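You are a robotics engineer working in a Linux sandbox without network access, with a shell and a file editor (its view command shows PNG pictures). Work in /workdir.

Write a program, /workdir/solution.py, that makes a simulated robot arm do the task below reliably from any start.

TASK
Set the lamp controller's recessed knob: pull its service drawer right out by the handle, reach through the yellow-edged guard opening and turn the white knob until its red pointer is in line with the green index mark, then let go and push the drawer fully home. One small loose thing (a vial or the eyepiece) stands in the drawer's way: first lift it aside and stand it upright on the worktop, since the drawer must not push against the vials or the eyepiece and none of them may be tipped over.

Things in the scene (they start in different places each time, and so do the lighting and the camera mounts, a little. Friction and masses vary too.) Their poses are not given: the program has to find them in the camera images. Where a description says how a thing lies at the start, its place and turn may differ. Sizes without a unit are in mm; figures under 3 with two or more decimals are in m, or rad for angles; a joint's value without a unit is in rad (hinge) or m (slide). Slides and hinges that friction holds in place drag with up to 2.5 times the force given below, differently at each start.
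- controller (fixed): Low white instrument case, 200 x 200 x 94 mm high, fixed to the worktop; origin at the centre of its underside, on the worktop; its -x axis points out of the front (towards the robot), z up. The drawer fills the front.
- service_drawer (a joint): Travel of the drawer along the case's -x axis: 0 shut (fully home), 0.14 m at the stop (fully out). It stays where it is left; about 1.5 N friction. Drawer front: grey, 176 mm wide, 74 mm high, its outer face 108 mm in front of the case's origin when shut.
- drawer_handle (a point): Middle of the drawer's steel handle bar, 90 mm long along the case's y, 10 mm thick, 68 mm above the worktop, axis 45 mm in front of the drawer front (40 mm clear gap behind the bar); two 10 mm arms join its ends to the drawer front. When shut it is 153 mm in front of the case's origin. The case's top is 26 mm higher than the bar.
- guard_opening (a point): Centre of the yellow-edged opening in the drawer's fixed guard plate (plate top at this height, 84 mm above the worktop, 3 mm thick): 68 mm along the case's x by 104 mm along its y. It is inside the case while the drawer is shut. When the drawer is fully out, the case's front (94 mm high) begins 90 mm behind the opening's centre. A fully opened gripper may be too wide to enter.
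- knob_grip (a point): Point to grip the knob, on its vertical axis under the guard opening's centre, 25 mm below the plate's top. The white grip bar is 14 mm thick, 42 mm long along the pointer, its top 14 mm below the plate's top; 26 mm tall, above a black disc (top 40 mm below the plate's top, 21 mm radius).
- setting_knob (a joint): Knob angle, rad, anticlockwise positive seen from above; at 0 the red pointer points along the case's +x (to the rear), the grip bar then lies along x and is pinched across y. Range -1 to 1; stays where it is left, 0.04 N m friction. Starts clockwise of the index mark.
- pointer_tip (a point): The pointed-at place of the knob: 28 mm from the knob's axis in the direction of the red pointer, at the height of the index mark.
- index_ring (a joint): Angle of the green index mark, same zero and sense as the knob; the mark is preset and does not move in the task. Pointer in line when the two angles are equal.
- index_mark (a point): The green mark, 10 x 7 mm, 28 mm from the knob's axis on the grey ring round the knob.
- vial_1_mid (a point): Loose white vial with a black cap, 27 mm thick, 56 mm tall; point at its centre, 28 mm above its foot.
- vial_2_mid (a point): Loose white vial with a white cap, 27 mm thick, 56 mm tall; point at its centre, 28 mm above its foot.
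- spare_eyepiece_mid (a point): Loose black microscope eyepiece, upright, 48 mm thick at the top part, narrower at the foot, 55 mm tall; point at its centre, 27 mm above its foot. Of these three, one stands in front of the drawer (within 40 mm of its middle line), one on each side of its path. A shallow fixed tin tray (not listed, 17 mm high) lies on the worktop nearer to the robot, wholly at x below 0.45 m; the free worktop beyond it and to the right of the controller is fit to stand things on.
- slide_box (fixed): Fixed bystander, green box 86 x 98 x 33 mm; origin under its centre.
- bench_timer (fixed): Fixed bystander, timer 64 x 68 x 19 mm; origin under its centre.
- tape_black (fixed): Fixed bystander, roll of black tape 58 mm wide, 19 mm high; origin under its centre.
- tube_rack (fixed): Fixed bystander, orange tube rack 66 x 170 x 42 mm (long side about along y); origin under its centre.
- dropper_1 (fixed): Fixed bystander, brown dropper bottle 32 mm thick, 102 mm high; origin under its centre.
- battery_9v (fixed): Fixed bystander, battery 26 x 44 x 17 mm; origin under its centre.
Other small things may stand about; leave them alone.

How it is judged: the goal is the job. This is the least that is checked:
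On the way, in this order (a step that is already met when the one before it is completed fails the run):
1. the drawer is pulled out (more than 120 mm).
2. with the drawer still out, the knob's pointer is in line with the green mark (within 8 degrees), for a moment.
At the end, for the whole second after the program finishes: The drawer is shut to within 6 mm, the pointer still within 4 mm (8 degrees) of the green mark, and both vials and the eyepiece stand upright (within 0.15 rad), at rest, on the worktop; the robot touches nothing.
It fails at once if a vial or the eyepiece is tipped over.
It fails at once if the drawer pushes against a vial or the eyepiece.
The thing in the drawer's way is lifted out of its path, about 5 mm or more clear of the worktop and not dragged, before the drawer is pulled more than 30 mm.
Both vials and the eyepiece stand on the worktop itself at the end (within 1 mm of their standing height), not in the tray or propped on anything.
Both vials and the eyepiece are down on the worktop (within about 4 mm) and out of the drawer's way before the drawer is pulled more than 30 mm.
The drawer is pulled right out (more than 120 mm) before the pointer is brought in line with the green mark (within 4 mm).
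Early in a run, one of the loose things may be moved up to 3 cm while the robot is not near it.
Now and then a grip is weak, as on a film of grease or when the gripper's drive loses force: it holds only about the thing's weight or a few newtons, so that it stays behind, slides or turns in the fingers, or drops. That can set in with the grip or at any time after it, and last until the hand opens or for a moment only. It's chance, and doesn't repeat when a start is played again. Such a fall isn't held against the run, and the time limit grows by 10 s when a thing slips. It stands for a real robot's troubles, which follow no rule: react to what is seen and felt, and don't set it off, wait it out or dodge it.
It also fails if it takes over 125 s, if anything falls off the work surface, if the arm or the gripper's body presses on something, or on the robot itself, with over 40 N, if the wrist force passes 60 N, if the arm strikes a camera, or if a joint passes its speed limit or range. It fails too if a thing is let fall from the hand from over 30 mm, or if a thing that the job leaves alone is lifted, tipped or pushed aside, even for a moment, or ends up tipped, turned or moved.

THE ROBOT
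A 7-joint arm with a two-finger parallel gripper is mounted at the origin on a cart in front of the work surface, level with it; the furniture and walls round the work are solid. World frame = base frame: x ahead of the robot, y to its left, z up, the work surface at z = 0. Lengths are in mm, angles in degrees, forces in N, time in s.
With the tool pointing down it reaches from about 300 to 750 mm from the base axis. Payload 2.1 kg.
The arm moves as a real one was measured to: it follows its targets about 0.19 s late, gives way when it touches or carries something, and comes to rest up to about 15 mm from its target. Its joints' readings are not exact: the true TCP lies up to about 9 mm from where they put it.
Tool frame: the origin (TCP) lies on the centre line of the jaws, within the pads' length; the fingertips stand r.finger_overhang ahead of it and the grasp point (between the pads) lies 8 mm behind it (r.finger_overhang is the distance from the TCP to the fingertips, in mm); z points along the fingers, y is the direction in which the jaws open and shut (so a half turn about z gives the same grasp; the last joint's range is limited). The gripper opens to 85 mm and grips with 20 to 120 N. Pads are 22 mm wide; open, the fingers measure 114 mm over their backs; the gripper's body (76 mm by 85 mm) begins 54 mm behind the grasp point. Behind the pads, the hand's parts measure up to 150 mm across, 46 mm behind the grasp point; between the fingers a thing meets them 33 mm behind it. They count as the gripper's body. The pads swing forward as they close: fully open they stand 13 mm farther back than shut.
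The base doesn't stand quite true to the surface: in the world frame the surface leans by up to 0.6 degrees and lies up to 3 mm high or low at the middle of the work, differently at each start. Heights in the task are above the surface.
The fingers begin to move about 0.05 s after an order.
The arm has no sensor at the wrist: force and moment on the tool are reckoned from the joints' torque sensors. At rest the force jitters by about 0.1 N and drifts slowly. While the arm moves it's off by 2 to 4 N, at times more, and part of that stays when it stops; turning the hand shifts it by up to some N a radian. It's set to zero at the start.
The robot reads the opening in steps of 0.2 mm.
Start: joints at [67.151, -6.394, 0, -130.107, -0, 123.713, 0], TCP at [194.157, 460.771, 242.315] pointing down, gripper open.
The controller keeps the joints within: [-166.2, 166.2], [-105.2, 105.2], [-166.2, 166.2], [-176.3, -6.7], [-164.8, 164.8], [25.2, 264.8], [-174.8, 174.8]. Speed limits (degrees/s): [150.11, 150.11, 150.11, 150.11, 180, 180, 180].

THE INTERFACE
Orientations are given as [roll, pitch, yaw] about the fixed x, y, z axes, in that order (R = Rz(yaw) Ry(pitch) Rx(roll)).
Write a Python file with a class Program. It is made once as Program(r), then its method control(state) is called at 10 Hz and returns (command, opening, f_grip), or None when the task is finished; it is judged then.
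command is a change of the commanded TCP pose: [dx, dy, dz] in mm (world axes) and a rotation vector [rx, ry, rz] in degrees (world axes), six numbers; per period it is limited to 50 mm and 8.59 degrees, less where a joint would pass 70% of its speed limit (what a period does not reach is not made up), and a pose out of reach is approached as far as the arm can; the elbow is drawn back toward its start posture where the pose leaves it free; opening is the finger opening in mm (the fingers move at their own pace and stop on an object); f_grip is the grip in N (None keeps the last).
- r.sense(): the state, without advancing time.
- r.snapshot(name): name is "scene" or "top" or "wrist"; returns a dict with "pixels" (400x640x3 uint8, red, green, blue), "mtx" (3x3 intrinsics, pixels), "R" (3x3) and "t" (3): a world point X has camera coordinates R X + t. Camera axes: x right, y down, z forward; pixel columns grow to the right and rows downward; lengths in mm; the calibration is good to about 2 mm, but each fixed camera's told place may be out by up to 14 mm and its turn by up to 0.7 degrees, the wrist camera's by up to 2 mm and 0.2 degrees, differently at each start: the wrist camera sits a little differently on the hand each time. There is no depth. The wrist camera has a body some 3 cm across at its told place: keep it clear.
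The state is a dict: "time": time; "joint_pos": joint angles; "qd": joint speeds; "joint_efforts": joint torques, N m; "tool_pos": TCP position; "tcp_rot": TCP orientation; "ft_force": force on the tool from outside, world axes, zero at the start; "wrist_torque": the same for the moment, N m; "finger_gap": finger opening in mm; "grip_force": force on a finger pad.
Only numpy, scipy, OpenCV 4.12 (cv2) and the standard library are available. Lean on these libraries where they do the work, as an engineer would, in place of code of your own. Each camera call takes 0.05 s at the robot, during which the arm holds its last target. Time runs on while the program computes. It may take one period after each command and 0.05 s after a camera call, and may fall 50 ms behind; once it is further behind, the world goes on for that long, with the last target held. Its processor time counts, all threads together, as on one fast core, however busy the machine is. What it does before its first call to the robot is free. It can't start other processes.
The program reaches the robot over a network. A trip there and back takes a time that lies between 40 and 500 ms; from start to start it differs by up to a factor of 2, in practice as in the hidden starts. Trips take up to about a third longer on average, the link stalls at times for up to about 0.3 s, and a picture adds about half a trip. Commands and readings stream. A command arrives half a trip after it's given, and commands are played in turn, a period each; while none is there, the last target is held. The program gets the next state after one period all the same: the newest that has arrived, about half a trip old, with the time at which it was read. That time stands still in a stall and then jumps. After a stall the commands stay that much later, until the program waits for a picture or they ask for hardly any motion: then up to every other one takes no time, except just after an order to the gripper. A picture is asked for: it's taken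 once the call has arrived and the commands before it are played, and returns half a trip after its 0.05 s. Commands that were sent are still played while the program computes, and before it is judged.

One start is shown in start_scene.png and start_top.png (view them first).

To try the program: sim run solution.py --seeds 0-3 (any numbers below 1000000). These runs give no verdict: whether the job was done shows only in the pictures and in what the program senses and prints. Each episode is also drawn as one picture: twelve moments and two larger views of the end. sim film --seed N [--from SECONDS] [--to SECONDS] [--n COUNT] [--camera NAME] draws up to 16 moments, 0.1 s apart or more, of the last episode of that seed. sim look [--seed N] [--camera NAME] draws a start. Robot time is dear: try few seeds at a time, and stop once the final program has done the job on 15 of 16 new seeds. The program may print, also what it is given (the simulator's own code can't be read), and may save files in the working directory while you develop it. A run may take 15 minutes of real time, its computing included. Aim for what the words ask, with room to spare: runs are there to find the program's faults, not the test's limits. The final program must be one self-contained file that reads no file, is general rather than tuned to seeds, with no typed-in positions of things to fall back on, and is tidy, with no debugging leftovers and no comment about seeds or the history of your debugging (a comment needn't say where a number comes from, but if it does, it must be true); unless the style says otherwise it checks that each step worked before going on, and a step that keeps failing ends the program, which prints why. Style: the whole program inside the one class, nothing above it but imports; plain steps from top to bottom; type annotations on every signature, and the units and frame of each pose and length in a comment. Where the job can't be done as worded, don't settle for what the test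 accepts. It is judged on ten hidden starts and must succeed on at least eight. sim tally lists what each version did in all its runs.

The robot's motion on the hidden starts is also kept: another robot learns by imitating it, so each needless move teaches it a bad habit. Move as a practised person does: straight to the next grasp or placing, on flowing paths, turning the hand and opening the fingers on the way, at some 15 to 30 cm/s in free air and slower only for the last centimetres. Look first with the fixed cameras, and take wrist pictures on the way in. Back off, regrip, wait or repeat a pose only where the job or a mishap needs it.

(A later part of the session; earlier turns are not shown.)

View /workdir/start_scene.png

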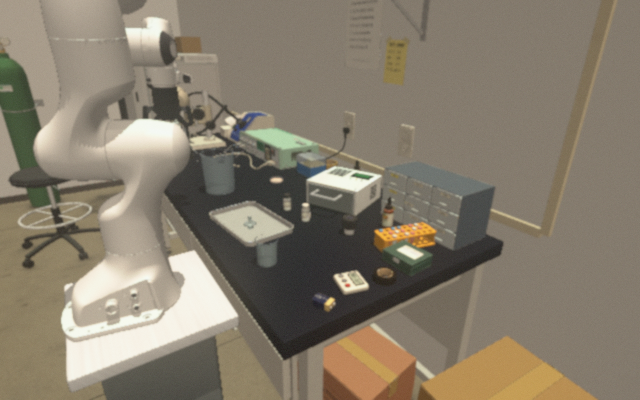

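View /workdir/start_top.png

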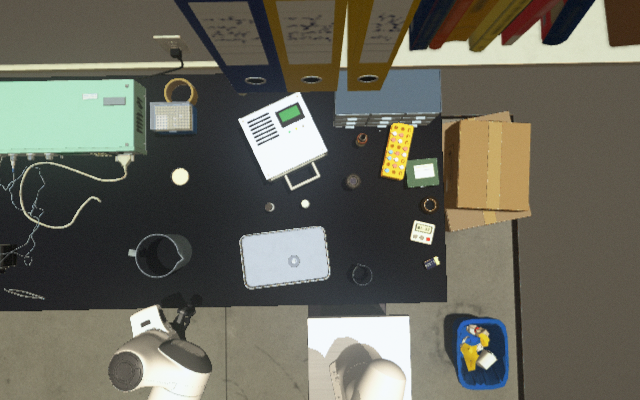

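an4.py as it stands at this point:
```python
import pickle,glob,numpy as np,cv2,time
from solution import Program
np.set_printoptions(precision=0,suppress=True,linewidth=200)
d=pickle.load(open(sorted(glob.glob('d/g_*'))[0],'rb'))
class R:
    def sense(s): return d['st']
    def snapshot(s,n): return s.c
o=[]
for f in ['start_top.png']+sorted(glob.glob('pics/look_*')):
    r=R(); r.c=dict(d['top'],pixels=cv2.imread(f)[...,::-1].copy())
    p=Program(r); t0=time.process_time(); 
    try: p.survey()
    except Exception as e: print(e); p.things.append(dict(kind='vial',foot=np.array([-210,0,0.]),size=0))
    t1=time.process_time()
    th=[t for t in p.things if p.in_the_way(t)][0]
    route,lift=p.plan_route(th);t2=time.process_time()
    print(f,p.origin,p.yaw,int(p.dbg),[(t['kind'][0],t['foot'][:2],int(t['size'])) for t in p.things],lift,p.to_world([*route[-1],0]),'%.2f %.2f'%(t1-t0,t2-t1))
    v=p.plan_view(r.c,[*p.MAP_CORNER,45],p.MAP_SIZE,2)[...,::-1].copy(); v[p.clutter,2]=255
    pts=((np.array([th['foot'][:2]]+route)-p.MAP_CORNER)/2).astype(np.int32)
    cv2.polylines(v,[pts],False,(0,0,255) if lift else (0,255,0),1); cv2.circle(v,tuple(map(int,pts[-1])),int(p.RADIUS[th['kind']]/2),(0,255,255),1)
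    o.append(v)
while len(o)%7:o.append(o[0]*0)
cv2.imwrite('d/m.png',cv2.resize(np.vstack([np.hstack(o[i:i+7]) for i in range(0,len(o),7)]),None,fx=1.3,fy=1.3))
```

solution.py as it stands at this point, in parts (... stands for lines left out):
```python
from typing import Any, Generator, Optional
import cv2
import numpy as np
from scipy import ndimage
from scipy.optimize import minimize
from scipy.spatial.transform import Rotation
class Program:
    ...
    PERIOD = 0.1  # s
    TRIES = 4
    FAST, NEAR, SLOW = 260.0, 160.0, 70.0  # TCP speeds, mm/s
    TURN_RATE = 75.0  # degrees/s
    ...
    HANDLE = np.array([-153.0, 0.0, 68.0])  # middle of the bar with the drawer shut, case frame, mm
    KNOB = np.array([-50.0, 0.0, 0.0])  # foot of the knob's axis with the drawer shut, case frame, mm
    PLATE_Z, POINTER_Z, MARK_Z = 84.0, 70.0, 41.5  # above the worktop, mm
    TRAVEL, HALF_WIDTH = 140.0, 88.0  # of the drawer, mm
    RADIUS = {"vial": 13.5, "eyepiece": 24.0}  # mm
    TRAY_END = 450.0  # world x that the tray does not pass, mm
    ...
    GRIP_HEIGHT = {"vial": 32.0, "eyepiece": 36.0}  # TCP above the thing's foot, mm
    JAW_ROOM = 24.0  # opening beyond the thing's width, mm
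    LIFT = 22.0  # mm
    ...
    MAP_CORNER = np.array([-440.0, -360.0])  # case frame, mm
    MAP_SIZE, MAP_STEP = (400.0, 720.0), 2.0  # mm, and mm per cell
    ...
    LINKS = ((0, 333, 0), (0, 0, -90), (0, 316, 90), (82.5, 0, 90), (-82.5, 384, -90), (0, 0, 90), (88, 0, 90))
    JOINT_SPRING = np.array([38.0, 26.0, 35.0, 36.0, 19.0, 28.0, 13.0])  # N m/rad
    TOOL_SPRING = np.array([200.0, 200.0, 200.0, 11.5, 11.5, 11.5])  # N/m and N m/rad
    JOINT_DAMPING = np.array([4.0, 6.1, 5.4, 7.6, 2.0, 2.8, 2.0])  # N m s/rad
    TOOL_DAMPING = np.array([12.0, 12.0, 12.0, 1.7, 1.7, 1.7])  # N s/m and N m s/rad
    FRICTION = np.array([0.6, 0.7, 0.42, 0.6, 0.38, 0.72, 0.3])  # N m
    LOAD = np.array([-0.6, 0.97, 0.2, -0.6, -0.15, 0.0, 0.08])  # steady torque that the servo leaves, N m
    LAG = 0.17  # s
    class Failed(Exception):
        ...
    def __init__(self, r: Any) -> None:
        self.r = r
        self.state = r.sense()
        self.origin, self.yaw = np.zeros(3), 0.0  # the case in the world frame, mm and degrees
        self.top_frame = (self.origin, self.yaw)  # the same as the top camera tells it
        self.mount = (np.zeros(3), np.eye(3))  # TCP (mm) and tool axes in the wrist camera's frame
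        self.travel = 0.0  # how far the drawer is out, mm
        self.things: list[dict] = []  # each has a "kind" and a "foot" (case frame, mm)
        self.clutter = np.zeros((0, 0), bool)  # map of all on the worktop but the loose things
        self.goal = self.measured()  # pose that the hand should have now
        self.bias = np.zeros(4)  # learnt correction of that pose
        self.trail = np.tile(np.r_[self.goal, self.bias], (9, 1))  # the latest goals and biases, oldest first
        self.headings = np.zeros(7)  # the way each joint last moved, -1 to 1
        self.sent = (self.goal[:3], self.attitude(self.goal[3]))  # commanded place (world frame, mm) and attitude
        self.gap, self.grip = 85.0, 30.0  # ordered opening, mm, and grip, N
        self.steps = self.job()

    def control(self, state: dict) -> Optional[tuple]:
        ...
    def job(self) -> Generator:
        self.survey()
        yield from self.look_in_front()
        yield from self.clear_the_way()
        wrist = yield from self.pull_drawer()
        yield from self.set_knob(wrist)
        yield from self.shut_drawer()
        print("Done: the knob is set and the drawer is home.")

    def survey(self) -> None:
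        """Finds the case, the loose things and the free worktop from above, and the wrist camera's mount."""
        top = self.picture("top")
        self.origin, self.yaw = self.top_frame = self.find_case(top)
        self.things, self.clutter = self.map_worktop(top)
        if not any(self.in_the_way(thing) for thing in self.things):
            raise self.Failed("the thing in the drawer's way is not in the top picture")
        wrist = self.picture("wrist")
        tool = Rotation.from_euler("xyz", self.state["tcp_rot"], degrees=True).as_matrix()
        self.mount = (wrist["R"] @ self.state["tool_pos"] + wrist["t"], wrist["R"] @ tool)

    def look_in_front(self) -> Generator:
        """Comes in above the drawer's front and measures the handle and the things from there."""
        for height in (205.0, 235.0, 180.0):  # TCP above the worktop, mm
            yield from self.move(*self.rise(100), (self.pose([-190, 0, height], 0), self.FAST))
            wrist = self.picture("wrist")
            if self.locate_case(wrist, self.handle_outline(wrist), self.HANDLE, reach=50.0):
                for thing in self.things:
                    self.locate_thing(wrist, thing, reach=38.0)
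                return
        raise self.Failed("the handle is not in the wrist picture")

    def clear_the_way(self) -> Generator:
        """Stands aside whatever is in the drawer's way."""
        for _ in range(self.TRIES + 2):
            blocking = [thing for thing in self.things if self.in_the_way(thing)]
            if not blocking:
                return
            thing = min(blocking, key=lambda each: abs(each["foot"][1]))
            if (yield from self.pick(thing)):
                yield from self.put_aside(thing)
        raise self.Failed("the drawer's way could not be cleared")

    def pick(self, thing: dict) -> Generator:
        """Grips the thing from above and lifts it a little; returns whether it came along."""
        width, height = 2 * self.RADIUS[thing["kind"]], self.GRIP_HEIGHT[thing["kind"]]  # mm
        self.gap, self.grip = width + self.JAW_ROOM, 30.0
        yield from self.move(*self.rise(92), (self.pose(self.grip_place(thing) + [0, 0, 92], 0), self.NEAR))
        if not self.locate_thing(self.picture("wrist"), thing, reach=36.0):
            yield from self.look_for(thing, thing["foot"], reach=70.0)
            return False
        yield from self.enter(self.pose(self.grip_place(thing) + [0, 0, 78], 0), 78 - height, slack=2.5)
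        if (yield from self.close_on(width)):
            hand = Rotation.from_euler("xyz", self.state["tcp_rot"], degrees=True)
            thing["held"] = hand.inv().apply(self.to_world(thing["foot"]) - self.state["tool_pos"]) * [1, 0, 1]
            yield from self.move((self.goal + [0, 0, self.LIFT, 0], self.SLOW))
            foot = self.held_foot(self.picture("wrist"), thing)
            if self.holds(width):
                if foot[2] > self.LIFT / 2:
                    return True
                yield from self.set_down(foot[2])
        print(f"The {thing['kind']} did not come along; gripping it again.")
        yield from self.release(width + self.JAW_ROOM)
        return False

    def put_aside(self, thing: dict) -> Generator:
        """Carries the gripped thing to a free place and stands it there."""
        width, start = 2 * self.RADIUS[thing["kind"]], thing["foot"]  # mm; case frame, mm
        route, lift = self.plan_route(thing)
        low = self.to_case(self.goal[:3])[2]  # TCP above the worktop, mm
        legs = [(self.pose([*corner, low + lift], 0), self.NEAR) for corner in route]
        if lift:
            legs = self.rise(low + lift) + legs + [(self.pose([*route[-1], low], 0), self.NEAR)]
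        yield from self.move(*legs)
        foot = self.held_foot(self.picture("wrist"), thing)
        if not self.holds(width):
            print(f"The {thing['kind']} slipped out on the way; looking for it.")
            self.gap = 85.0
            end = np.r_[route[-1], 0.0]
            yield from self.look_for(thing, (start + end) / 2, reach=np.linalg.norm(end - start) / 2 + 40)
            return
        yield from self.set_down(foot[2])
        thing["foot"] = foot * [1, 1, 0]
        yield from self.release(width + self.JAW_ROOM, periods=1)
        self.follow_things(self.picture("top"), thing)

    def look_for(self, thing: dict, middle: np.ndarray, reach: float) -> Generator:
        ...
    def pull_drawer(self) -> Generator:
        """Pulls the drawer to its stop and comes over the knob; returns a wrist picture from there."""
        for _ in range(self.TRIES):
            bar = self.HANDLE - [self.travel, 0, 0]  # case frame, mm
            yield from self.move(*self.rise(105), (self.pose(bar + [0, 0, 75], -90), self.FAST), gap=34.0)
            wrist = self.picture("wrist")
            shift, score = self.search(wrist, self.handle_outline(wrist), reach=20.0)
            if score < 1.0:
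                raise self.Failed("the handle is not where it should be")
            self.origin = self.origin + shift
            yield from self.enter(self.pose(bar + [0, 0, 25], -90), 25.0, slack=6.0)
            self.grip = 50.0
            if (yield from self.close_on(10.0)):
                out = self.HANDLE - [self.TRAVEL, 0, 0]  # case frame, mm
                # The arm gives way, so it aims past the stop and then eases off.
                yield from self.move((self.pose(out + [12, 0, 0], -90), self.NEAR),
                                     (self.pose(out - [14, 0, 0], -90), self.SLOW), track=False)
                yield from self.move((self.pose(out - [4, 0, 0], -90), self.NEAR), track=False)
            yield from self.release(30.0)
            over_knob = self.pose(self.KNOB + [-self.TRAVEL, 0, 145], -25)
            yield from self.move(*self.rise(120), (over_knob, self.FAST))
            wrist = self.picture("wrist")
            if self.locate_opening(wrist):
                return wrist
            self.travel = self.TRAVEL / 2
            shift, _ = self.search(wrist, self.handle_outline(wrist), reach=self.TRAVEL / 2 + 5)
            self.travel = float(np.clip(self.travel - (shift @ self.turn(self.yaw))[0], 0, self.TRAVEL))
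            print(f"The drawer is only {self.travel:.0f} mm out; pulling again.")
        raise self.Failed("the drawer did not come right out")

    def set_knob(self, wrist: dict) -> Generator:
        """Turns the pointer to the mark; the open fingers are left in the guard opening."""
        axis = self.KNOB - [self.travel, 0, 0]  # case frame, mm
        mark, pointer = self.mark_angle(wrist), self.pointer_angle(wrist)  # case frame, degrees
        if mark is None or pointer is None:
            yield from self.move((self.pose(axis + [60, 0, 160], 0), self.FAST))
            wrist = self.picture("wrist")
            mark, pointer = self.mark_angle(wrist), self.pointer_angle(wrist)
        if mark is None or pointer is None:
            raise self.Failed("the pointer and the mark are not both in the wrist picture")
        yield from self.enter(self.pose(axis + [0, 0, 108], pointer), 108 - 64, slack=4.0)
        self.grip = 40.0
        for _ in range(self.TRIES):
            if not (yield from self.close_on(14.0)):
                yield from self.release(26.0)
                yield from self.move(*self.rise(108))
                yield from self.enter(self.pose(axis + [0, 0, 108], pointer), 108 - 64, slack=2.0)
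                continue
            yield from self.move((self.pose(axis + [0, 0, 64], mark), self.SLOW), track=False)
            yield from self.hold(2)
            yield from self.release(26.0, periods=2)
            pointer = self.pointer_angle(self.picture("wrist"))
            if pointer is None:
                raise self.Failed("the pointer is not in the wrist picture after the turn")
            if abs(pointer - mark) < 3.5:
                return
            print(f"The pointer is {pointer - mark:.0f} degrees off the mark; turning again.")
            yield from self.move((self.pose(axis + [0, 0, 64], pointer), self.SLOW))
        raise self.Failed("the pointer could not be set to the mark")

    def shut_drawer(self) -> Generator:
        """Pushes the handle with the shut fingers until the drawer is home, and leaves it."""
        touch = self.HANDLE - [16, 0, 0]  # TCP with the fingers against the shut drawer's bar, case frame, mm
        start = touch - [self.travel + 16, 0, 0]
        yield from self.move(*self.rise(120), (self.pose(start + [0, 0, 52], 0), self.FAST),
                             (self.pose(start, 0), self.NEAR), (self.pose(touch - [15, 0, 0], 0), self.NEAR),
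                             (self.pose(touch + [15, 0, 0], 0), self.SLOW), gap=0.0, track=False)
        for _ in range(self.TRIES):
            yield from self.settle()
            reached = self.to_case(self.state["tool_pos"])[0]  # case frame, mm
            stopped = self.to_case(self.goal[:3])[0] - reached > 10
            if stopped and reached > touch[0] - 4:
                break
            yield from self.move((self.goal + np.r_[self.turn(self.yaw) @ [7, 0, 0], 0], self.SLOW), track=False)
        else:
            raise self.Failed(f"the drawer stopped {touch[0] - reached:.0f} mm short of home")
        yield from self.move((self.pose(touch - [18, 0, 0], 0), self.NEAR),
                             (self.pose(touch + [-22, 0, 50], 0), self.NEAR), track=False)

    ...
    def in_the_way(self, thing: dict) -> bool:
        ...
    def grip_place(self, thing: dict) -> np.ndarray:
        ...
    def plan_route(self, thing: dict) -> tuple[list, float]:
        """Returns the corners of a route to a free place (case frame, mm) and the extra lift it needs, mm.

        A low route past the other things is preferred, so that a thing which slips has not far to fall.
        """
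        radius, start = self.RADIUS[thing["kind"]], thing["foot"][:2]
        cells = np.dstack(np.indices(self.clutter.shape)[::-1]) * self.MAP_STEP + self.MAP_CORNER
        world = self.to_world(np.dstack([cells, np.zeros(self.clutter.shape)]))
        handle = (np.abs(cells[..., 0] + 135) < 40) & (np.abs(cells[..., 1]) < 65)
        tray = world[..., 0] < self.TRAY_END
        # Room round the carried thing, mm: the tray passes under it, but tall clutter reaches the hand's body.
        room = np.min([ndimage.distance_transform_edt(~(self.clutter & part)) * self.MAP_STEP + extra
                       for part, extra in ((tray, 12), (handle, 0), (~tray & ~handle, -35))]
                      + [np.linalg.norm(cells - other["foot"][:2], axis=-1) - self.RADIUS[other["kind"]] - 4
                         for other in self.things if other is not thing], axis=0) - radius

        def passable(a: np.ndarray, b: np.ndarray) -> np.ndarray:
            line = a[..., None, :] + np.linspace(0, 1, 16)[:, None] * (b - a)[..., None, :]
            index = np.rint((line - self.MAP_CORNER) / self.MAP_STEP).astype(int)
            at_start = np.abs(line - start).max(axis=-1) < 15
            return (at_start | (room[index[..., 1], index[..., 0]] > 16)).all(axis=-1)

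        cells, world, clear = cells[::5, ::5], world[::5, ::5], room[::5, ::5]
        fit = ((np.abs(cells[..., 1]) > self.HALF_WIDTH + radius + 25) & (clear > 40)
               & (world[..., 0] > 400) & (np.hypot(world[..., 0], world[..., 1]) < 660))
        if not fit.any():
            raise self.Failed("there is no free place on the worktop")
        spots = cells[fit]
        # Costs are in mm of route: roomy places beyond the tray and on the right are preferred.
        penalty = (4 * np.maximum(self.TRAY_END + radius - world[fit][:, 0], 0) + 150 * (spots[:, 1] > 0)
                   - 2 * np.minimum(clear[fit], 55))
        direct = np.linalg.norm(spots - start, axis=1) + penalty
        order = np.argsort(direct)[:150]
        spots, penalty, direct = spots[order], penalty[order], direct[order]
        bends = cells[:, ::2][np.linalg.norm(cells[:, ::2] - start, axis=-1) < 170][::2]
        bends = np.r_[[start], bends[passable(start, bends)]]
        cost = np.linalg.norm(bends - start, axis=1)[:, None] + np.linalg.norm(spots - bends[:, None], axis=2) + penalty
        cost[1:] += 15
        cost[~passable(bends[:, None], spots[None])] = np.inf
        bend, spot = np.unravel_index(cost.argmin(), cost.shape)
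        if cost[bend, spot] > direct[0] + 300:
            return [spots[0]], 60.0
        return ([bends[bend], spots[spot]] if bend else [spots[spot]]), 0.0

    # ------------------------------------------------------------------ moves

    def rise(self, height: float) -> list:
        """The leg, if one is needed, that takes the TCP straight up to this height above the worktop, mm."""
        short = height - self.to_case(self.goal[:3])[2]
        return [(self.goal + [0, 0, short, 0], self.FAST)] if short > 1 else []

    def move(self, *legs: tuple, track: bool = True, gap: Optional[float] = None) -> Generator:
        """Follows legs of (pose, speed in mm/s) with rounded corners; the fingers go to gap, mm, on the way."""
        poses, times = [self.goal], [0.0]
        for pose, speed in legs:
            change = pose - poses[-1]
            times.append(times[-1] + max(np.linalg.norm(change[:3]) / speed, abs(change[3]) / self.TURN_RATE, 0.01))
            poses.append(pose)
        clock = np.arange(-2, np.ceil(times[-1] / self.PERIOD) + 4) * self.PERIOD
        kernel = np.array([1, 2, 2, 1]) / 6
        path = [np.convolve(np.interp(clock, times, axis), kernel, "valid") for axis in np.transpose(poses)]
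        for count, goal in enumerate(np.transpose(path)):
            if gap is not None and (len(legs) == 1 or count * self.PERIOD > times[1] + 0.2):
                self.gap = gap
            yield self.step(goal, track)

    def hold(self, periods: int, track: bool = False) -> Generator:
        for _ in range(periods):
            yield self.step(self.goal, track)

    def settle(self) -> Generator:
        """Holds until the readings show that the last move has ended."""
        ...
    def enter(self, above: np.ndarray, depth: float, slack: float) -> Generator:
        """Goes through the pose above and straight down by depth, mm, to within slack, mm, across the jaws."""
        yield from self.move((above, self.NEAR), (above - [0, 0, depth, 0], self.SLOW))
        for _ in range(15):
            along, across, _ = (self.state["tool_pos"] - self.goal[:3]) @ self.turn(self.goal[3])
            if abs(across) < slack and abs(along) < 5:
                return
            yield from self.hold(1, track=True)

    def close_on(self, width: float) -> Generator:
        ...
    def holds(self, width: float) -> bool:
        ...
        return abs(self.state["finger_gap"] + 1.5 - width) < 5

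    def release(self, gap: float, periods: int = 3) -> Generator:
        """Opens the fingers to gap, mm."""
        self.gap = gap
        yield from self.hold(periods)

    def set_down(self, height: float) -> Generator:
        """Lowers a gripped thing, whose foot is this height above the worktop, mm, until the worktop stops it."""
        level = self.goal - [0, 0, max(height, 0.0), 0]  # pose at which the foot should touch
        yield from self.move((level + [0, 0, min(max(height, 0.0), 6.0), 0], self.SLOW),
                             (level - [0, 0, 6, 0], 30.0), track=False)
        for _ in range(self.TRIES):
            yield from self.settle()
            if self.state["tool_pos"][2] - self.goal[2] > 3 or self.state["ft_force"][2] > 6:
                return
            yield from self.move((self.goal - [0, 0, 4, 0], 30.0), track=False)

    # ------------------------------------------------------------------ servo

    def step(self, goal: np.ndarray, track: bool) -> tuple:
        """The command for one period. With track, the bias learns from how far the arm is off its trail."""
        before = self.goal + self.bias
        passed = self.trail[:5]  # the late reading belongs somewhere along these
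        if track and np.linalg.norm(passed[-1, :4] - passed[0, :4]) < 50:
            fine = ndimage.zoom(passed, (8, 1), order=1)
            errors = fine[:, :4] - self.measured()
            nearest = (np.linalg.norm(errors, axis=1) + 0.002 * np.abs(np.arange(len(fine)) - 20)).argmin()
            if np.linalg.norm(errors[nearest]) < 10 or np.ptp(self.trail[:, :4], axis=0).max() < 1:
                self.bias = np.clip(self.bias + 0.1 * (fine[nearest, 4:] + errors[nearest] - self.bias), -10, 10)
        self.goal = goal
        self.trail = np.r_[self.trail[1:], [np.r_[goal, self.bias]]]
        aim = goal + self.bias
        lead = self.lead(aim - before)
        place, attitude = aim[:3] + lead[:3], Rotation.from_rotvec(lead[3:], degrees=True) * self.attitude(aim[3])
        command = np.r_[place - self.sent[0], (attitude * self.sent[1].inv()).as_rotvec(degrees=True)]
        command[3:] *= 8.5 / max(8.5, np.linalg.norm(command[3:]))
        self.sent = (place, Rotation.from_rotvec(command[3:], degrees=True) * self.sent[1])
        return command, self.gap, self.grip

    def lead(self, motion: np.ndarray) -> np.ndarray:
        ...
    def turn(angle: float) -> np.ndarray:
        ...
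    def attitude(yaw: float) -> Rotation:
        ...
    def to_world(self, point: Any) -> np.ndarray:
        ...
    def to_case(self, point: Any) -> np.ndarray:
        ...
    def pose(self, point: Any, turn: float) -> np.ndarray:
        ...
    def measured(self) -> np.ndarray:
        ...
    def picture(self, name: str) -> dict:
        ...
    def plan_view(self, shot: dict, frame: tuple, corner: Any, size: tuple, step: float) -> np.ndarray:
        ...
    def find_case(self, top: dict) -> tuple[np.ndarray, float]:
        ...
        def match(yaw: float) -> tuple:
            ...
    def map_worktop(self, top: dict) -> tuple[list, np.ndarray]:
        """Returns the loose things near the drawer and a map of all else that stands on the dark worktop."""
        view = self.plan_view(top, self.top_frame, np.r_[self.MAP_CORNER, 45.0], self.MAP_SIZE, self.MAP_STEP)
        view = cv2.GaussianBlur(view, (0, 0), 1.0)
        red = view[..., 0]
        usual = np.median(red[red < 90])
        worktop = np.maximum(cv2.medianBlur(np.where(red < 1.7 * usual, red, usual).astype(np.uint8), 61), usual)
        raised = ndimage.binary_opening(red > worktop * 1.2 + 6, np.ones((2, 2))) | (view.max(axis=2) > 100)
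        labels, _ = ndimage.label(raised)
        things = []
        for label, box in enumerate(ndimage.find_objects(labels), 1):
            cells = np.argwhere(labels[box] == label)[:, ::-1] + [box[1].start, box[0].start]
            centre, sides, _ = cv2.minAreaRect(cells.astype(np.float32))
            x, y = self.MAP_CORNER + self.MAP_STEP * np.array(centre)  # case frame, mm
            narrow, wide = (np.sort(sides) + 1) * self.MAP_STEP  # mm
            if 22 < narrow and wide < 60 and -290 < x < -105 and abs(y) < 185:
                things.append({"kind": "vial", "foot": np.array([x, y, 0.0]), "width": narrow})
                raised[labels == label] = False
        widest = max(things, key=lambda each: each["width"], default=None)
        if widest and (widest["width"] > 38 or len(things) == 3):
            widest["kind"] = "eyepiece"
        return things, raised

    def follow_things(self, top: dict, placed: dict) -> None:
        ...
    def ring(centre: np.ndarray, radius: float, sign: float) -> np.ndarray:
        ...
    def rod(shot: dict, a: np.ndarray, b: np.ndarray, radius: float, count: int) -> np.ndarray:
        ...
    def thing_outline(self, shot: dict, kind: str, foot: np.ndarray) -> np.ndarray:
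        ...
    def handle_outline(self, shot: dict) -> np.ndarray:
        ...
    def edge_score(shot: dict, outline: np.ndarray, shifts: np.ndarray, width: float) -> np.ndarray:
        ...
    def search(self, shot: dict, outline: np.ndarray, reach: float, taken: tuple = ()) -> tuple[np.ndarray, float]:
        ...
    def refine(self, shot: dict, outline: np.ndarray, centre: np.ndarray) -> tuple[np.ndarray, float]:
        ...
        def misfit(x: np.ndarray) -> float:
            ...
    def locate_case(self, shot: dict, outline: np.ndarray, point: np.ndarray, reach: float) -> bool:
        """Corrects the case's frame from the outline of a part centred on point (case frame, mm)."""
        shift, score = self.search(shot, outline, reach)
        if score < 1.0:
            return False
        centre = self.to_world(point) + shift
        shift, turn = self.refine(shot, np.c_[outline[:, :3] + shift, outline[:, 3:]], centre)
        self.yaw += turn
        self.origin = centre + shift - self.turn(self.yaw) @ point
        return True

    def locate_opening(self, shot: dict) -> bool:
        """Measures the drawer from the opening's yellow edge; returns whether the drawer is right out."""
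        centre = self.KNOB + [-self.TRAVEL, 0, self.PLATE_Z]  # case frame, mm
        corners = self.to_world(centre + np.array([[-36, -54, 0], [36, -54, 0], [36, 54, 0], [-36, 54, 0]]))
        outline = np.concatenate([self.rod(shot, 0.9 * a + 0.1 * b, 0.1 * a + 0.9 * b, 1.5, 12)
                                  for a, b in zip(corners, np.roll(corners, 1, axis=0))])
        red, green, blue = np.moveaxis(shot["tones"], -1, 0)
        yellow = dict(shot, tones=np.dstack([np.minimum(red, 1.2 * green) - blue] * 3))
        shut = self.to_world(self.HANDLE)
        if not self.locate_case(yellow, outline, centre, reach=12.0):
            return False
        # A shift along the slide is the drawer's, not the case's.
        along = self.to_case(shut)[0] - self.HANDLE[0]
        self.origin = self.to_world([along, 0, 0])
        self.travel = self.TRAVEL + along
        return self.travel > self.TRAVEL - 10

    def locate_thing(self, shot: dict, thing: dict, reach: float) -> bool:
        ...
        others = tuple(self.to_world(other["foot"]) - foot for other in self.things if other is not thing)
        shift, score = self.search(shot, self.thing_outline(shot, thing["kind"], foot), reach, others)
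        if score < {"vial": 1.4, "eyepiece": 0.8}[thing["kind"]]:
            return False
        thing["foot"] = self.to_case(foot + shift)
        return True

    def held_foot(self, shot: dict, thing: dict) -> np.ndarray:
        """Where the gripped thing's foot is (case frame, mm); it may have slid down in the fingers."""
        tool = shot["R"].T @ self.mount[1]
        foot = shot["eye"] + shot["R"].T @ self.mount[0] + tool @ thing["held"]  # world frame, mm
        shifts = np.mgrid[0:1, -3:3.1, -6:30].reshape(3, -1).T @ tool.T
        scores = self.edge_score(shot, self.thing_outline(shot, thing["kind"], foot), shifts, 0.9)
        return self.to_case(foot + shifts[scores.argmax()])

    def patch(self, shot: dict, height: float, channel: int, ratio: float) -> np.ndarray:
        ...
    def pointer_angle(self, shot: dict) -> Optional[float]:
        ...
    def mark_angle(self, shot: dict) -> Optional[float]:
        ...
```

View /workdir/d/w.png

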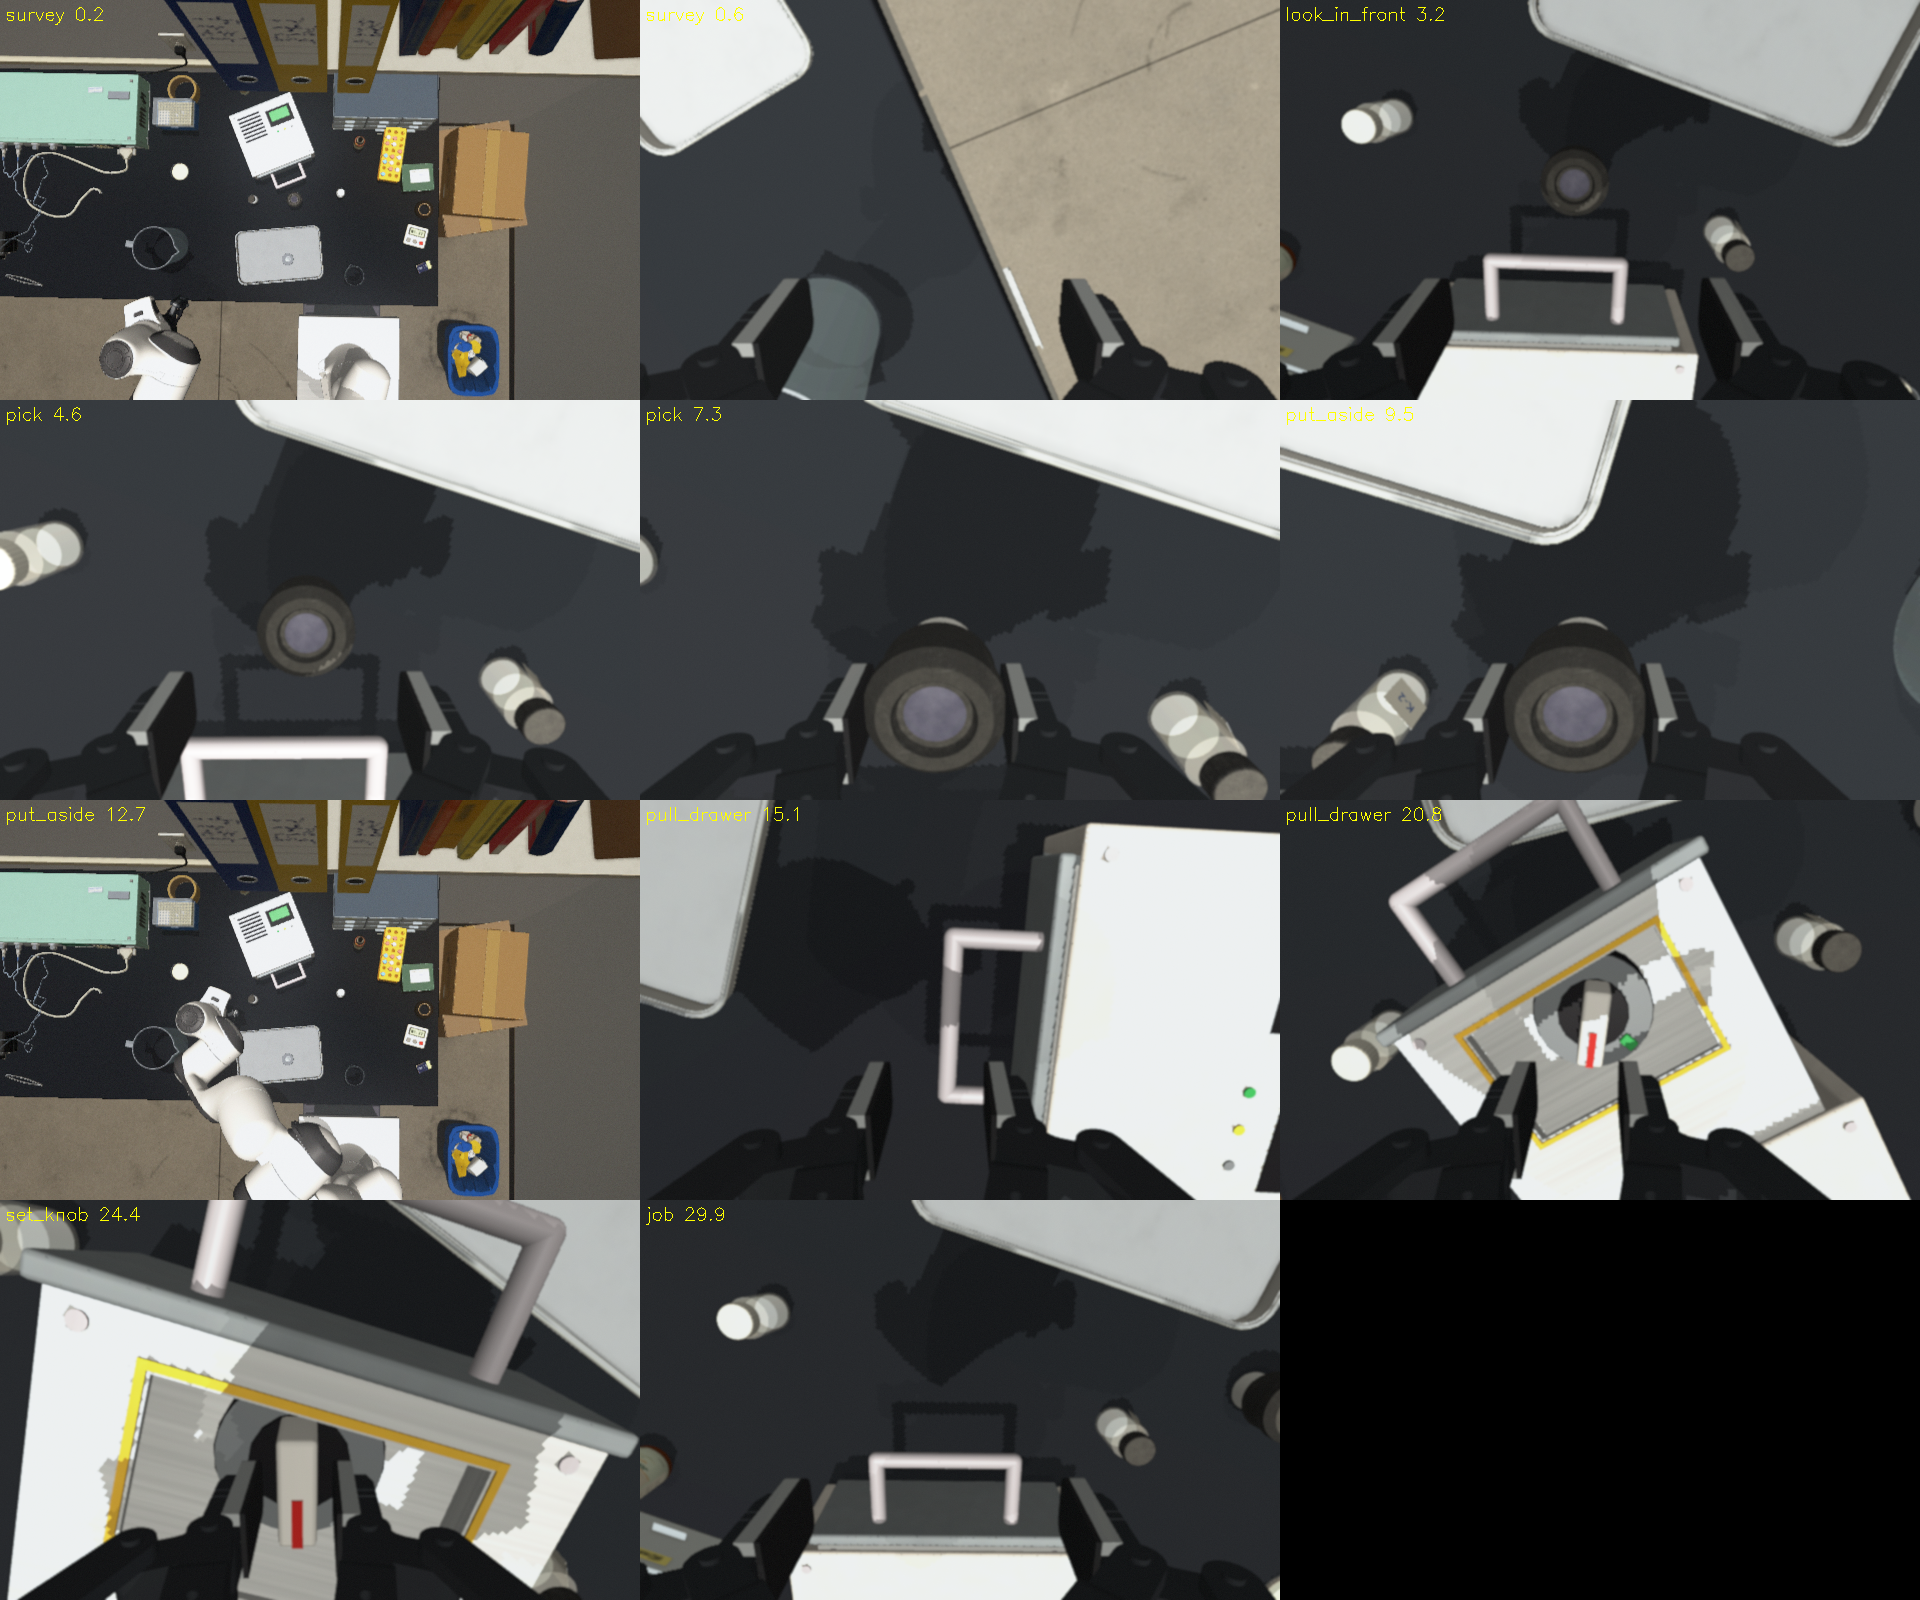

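```bash
cd /workdir; python3 - <<'E'
s=open('solution.py').read()
def rep(a,b,new):
    global s
    i=s.index(a); j=s.index(b,i); s=s[:i]+new+s[j:]
def sub(a,b):
    global s
    assert a in s,a
    s=s.replace(a,b)
sub('''        if not any(self.in_the_way(thing) for thing in self.things):
            raise self.Failed("the thing in the drawer's way is not in the top picture")
''','')
rep('    def look_in_front','    def clear_the_way','''    def look_in_front(self) -> Generator:
        """Comes in above the drawer's front and measures the handle and the things from there."""
        for height in (205.0, 235.0, 180.0):  # TCP above the worktop, mm
            yield from self.move((self.pose([-190, 0, height], 0), self.FAST))
            wrist = self.picture("wrist")
            if self.locate_case(wrist, self.handle_outline(wrist), self.HANDLE, reach=50.0):
                break
        else:
            raise self.Failed("the handle is not in the wrist picture")
        for thing in self.things:
            self.locate_thing(wrist, thing, reach=38.0)
        for kind in self.RADIUS:  # if the top camera missed it, search the front half of the drawer's path
            thing = {"kind": kind, "foot": self.HANDLE * [1, 1, 0] - [self.TRAVEL / 2, 0, 0]}
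            if not any(map(self.in_the_way, self.things)) and self.locate_thing(wrist, thing, reach=65.0):
                self.things.append(thing)
        if not any(map(self.in_the_way, self.things)):
            raise self.Failed("the thing in the drawer's way was not found")

''')
sub("search the front half of the drawer's path","search the drawer's path")
sub('''            foot = self.held_foot(self.picture("wrist"), thing)
            if self.holds(width):
                if foot[2] > self.LIFT / 2:
                    return True
                yield from self.set_down(foot[2])''','''            clearance = self.clearance(self.picture("wrist"), thing)
            if self.holds(width):
                if clearance > 0.6 * self.LIFT:
                    return True
                yield from self.set_down(clearance)''')
sub('''        foot = self.held_foot(self.picture("wrist"), thing)
        if not''','''        clearance = self.clearance(self.picture("wrist"), thing)
        if not''')
sub('''        yield from self.set_down(foot[2])
        thing["foot"] = foot * [1, 1, 0]
''','''        yield from self.set_down(clearance)
        thing["foot"] = self.to_case(self.state["tool_pos"]) * [1, 1, 0]
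''')
rep('    def held_foot','    def patch','''    def clearance(self, shot: dict, thing: dict) -> float:
        """The gripped thing's height over the worktop with the hand at its goal, mm; it may have slid down."""
        tool = shot["R"].T @ self.mount[1]
        tcp = shot["eye"] + shot["R"].T @ self.mount[0]  # world frame, mm
        foot = tcp + tool @ thing["held"]
        shifts = np.mgrid[0:1, -3:3.1, -6:30].reshape(3, -1).T @ tool.T
        scores = self.edge_score(shot, self.thing_outline(shot, thing["kind"], foot), shifts, 0.9)
        return float(self.to_case(foot + shifts[scores.argmax()])[2] + self.goal[2] - tcp[2])

''')
rep('    def set_knob','    def shut_drawer','''    def set_knob(self, wrist: dict) -> Generator:
        """Turns the pointer to the mark; the open fingers are left in the guard opening."""
        axis = self.KNOB - [self.travel, 0, 0]  # case frame, mm
        above, depth = axis + [0, 0, 108], 44.0  # TCP with the fingertips over the plate, and the way down, mm
        mark, pointer = self.mark_angle(wrist), self.pointer_angle(wrist)  # case frame, degrees
        inside = False
        self.grip = 40.0
        for _ in range(self.TRIES + 1):
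            if mark is None or pointer is None:
                yield from self.move(*self.rise(120), (self.pose(axis + [60, 0, 160], 0), self.FAST), gap=30.0)
                wrist = self.picture("wrist")
                mark, pointer = self.mark_angle(wrist) if mark is None else mark, self.pointer_angle(wrist)
                inside = False
                continue
            if inside:
                yield from self.move((self.pose(above - [0, 0, depth], pointer), self.SLOW))
            else:
                yield from self.enter(self.pose(above, pointer), depth, slack=4.0)
            inside = yield from self.close_on(14.0)
            if inside:
                yield from self.move((self.pose(above - [0, 0, depth], mark), self.SLOW))
                yield from self.hold(2)
            yield from self.release(max(26.0, self.state["finger_gap"] + 6), periods=2)
            pointer = self.pointer_angle(self.picture("wrist")) if inside else None
            if pointer is not None and abs(pointer - mark) < 3.5:
                print(f"The pointer is at {pointer:.1f} degrees, the mark at {mark:.1f}.")
                return
            print("The pointer is not at the mark; gripping the knob again.")
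        raise self.Failed("the pointer could not be set to the mark")

''')
sub("150 * (spots[:, 1] > 0)","300 * (spots[:, 1] > 0)"); sub("direct[0] + 300","direct[0] + 220")
sub(", track=False)",")"); sub("track: bool = True","track: bool = False")
sub("self.move((above, self.NEAR), (above - [0, 0, depth, 0], self.SLOW))","self.move((above, self.NEAR), (above - [0, 0, depth, 0], self.SLOW), track=True)")
rep('    def set_down','    # ------------------------------------------------------------------ servo','''    def set_down(self, clearance: float) -> Generator:
        """Lowers a gripped thing that is clearance, mm, above the worktop until the worktop stops it."""
        unloaded = self.state["ft_force"][2]  # N
        yield from self.move((self.goal - [0, 0, max(clearance - 5, 0), 0], self.SLOW),
                             (self.goal - [0, 0, max(clearance, 0) + 7, 0], 35.0))
        for _ in range(self.TRIES + 1):
            yield from self.settle()
            if self.state["tool_pos"][2] - self.goal[2] > 3 or self.state["ft_force"][2] - unloaded > 3.5:
                return
            yield from self.move((self.goal - [0, 0, 5, 0], 35.0))
        raise self.Failed("the thing in the hand does not meet the worktop")

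''')
rep('        """The command for one period.','        self.goal = goal\n','''        """The command for one period. With track, the bias learns from how far the arm is beside its trail."""
        before = self.goal + self.bias
        passed = self.trail[:5]  # the late reading belongs somewhere along these
        under_way = np.ptp(passed[:, :3], axis=0).max() > 1 or np.ptp(self.trail[:, :3], axis=0).max() < 1
        if track and under_way:
            fine = ndimage.zoom(passed, (8, 1), order=1)
            errors = fine[:, :4] - self.measured()
            nearest = (np.linalg.norm(errors, axis=1) + 0.002 * np.abs(np.arange(len(fine)) - 20)).argmin()
            if abs(errors[nearest, 2]) < 6:
                wanted = fine[nearest, 4:6] + errors[nearest, :2]
                self.bias[:2] = np.clip(self.bias[:2] + 0.12 * (wanted - self.bias[:2]), -10, 10)
''')
sub("# learnt correction of that pose","# learnt sideways correction of that pose")
sub('''                things.append({"kind": "vial", "foot": np.array([x, y, 0.0]), "width": narrow})
''','''                dark = red[labels == label].mean() < 125
                things.append({"kind": "vial", "foot": np.array([x, y, 0.0]), "dark width": narrow * dark})
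''')
sub('''        widest = max(things, key=lambda each: each["width"], default=None)
        if widest and (widest["width"] > 38 or len(things) == 3):''','''        widest = max(things, key=lambda each: each["dark width"], default=None)
        if widest and (widest["dark width"] > 37 or len(things) == 3):''')
sub('''        shift, score = self.search(shot, outline, reach)
        if score < 1.0:''','''        shift, score = self.search(shot, outline, reach)
        if score < 1.5:''')
sub("outline, centre, reach=12.0","outline, centre, reach=40.0")
open('solution.py','w').write(s)
t=open('tail.py').read().replace("held_foot","clearance"); open('tail.py','w').write(t)
t=open('an4.py').read().replace("int(p.dbg),","").replace("t['size']","t['dark width']").replace("size=0","**{'dark width':0}").replace("p.plan_view(r.c,[","p.plan_view(r.c,p.top_frame,[").replace("i+7","i+10").replace("%7","%10").replace(",7)]",",10)]").replace("1.3","0.95"); open('an4.py','w').write(t)
E
for s in $(seq 21 50); do sim look --seed $s --camera top >/dev/null; done; export OMP_NUM_THREADS=1 OPENBLAS_NUM_THREADS=1; python3 an4.py | sed 's/array//g'
cat > an9.py <<'E'
import pickle,glob,numpy as np
from solution import Program
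np.set_printoptions(precision=1,suppress=True,linewidth=200)
class R:
    def sense(s): return s.c['st']
    def snapshot(s,n): return s.c
for f in sorted(glob.glob('d/r_*')):
    L,P=pickle.load(open(f,'rb')); i=[k for k,c in enumerate(P) if c['by']=='look_in_front'][0]
    r=R(); r.c=P[i]; p=Program(r); s=p.picture('wrist'); p.origin=P[i+1]['origin'];p.yaw=P[i+1]['yaw']
    print([t['kind'] for t in P[i+1]['things'] if p.in_the_way(t)],[(k,p.search(s,p.thing_outline(s,k,p.to_world([-223,0,0])),65)) for k in p.RADIUS])
E
python3 an9.py
```

View /workdir/d/m.png

```text
start_top.png [690. 216.   0.] 24.0 [('e', ([-206., -133.]), 42), ('v', ([-207.,   27.]), 0), ('v', ([-171.,  129.]), 32)] 0.0 [469. -25.   0.] 0.10 0.05
pics/look_1.png [669. 264.   0.] 21.0 [('v', ([-195., -132.]), 0), ('e', ([-209.,   20.]), 44), ('v', ([-168.,  141.]), 34)] 0.0 [472.  -4.   0.] 0.10 0.04
pics/look_10.png [651. 276.   0.] 15.0 [('v', ([-182., -143.]), 32), ('v', ([-229.,   37.]), 0), ('e', ([-136.,  150.]), 46)] 0.0 [471.  21.   0.] 0.10 0.05
pics/look_11.png [690. 249.   0.] 3.0 [('v', ([-224., -141.]), 0), ('v', ([-218.,  -20.]), 32), ('e', ([-136.,  151.]), 44)] 0.0 [550.  51.   0.] 0.12 0.06
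pics/look_12.png [723. 222.   0.] 16.0 [('e', ([-224., -145.]), 43), ('v', ([-227.,   31.]), 32), ('v', ([-141.,  149.]), 0)] 0.0 [461.  12.   0.] 0.10 0.07
pics/look_13.png [675. 228.   0.] 23.0 [('v', ([-179., -134.]), 0), ('e', ([-213.,    5.]), 48), ('v', ([-164.,  142.]), 34)] 0.0 [481.  -6.   0.] 0.10 0.07
pics/look_14.png [663. 240.   0.] 7.0 [('e', ([-185., -129.]), 44), ('v', ([-215.,  -26.]), 0), ('v', ([-161.,  152.]), 32)] 0.0 [471.  -5.   0.] 0.08 0.04
pics/look_15.png [678. 207.   0.] 15.0 [('v', ([-218., -133.]), 0), ('v', ([-209.,  -38.]), 30), ('e', ([-174.,  149.]), 46)] 0.0 [466. -46.   0.] 0.09 0.05
pics/look_16.png [678. 276.   0.] 32.0 [('v', ([-229., -127.]), 32), ('v', ([-225.,   -9.]), 0), ('e', ([-146.,  132.]), 42)] 0.0 [476.  -4.   0.] 0.09 0.06
pics/look_17.png [675. 291.   0.] 17.0 [('v', ([-156., -127.]), 32), ('v', ([-200.,    6.]), 0), ('e', ([-157.,  133.]), 44)] 0.0 [474.  94.   0.] 0.09 0.05
pics/look_18.png [690. 246.   0.] 4.0 [('v', ([-198., -133.]), 0), ('v', ([-220.,   18.]), 32), ('e', ([-165.,  155.]), 44)] 0.0 [465.  20.   0.] 0.09 0.05
pics/look_19.png [672. 267.   0.] 32.0 [('v', ([-206., -147.]), 0), ('e', ([-217.,  -34.]), 44), ('v', ([-152.,  138.]), 34)] 0.0 [449. -37.   0.] 0.09 0.04
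pics/look_2.png [654. 261.   0.] 36.0 [('v', ([-199., -132.]), 32), ('e', ([-226.,   -2.]), 46), ('v', ([-148.,  129.]), 0)] 0.0 [477. -40.   0.] 0.08 0.04
pics/look_20.png [657. 246.   0.] 15.0 [('v', ([-148., -144.]), 30), ('e', ([-207.,   39.]), 42), ('v', ([-137.,  142.]), 0)] 0.0 [474.  42.   0.] 0.08 0.04
pics/look_21.png [657. 225.   0.] 27.0 [('e', ([-189., -142.]), 45), ('v', ([-212.,   39.]), 0), ('v', ([-175.,  139.]), 33)] 0.0 [449. -27.   0.] 0.09 0.05
pics/look_22.png [687. 333.   0.] 24.0 [('v', ([-229., -137.]), 32), ('v', ([-210.,   29.]), 0), ('e', ([-147.,  145.]), 44)] 0.0 [466.  92.   0.] 0.08 0.05
pics/look_23.png [684. 258.   0.] 17.0 [('e', ([-149., -152.]), 44), ('v', ([-213.,    5.]), 30), ('v', ([-150.,  146.]), 0)] 0.0 [483.  61.   0.] 0.08 0.05
pics/look_24.png [678. 210.   0.] 21.0 [('v', ([-205., -128.]), 0), ('e', ([-229.,  -22.]), 42), ('v', ([-177.,  133.]), 32)] 0.0 [465. -43.   0.] 0.11 0.06
pics/look_25.png [672. 243.   0.] 29.0 [('v', ([-151., -135.]), 32), ('v', ([-204.,    5.]), 0), ('e', ([-152.,  133.]), 42)] 0.0 [464. -21.   0.] 0.12 0.08
pics/look_26.png [681. 294.   0.] 20.0 [('v', ([-156., -127.]), 0), ('v', ([-199.,   21.]), 32), ('e', ([-162.,  151.]), 44)] 0.0 [491.  86.   0.] 0.13 0.06
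pics/look_27.png [711. 294.   0.] 17.0 [('v', ([-168., -149.]), 32), ('e', ([-229.,  -11.]), 44), ('v', ([-160.,  148.]), 0)] 0.0 [494.  81.   0.] 0.12 0.08
pics/look_28.png [651. 195.   0.] 21.0 [('v', ([-151., -128.]), 31), ('v', ([-227.,  -36.]), 0), ('e', ([-180.,  136.]), 44)] 0.0 [446. -23.   0.] 0.13 0.09
pics/look_29.png [696. 219.   0.] 27.0 [('e', ([-153., -143.]), 44), ('v', ([-207.,   28.]), 31), ('v', ([-163.,  141.]), 0)] 0.0 [488. -33.   0.] 0.12 0.07
pics/look_3.png [648. 252.   0.] 20.0 [('v', ([-198., -131.]), 0), ('v', ([-215.,   -8.]), 32), ('e', ([-142.,  148.]), 46)] 0.0 [462.   3.   0.] 0.11 0.07
pics/look_30.png [684. 252.   0.] 30.0 [('v', ([-173., -142.]), 32), ('e', ([-206.,  -37.]), 44), ('v', ([-139.,  134.]), 0)] 0.0 [442. -49.   0.] 0.12 0.06
pics/look_31.png [666. 267.   0.] 19.0 [('v', ([-183., -127.]), 0), ('e', ([-208.,   40.]), 46), ('v', ([-144.,  139.]), 32)] 0.0 [479.  12.   0.] 0.12 0.05
pics/look_32.png [636. 303.   0.] 31.0 [('v', ([-225., -139.]), 32), ('e', ([-209.,   -8.]), 44), ('v', ([-167.,  140.]), 0)] 0.0 [472.  -6.   0.] 0.13 0.06
pics/look_33.png [687. 261.   0.] 23.0 [('e', ([-169., -147.]), 43), ('v', ([-217.,   24.]), 0), ('v', ([-158.,  150.]), 34)] 0.0 [489.  36.   0.] 0.12 0.07
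pics/look_34.png [675. 219.   0.] 25.0 [('e', ([-146., -143.]), 40), ('v', ([-228.,  -37.]), 28), ('v', ([-146.,  151.]), 0)] 0.0 [467. -21.   0.] 0.10 0.08
pics/look_35.png [654. 252.   0.] 23.0 [('v', ([-179., -127.]), 32), ('v', ([-210.,    1.]), 0), ('e', ([-168.,  134.]), 42)] 0.0 [465.  31.   0.] 0.10 0.06
pics/look_36.png [672. 312.   0.] 35.0 [('e', ([-212., -146.]), 45), ('v', ([-221.,   -2.]), 0), ('v', ([-174.,  130.]), 34)] 0.0 [493.  28.   0.] 0.10 0.08
pics/look_37.png [669. 234.   0.] 27.0 [('v', ([-173., -136.]), 0), ('v', ([-205.,  -35.]), 31), ('e', ([-161.,  143.]), 44)] 0.0 [496.   0.   0.] 0.12 0.08
pics/look_38.png [699. 192.   0.] 13.0 [('v', ([-215., -146.]), 0), ('e', ([-209.,   23.]), 44), ('v', ([-140.,  139.]), 34)] 0.0 [471. -66.   0.] 0.12 0.06
pics/look_39.png [675. 291.   0.] 12.0 [('e', ([-179., -149.]), 44), ('v', ([-212.,   35.]), 0), ('v', ([-158.,  144.]), 34)] 0.0 [462.  41.   0.] 0.11 0.06
pics/look_4.png [678. 252.   0.] 14.0 [('e', ([-196., -123.]), 44), ('v', ([-225.,   -5.]), 0), ('v', ([-175.,  151.]), 34)] 0.0 [462.   2.   0.] 0.11 0.06
['vial'] [('vial', (array([ 7.4, -6.6,  0. ]), np.float32(2.2513576))), ('eyepiece', (array([-4.2, -5.4,  0. ]), np.float32(0.7681296)))]
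['vial'] [('vial', (array([ 7.8, -7. ,  0. ]), np.float32(2.2794516))), ('eyepiece', (array([-3.4, -5.8,  0. ]), np.float32(0.7367383)))]
['vial'] [('vial', (array([ -7.8, -10.6,   0. ]), np.float32(2.3894575))), ('eyepiece', (array([ -6.6, -10.6,   0. ]), np.float32(1.1218244)))]
['eyepiece'] [('vial', (array([11.8, 16.2,  0. ]), np.float32(1.1040518))), ('eyepiece', (array([11.8, 17. ,  0. ]), np.float32(1.3981023)))]
['eyepiece'] [('vial', (array([-9.8, 27.8,  0. ]), np.float32(1.2284534))), ('eyepiece', (array([-9.8, 28.2,  0. ]), np.float32(1.2290132)))]
['eyepiece'] [('vial', (array([16.2,  0.2,  0. ]), np.float32(1.0505548))), ('eyepiece', (array([16.2,  0.2,  0. ]), np.float32(1.3960521)))]
['vial'] [('vial', (array([-13.4,  32.6,   0. ]), np.float32(1.7461654))), ('eyepiece', (array([48.6, 23.4,  0. ]), np.float32(0.6197243)))]
Traceback (most recent call last):
  File "/workdir/an4.py", line 15, in <module>
    th=[t for t in p.things if p.in_the_way(t)][0]
       ~~~~~~~~~~~~~~~~~~~~~~~~~~~~~~~~~~~~~~~~^^^
IndexError: list index out of range
```

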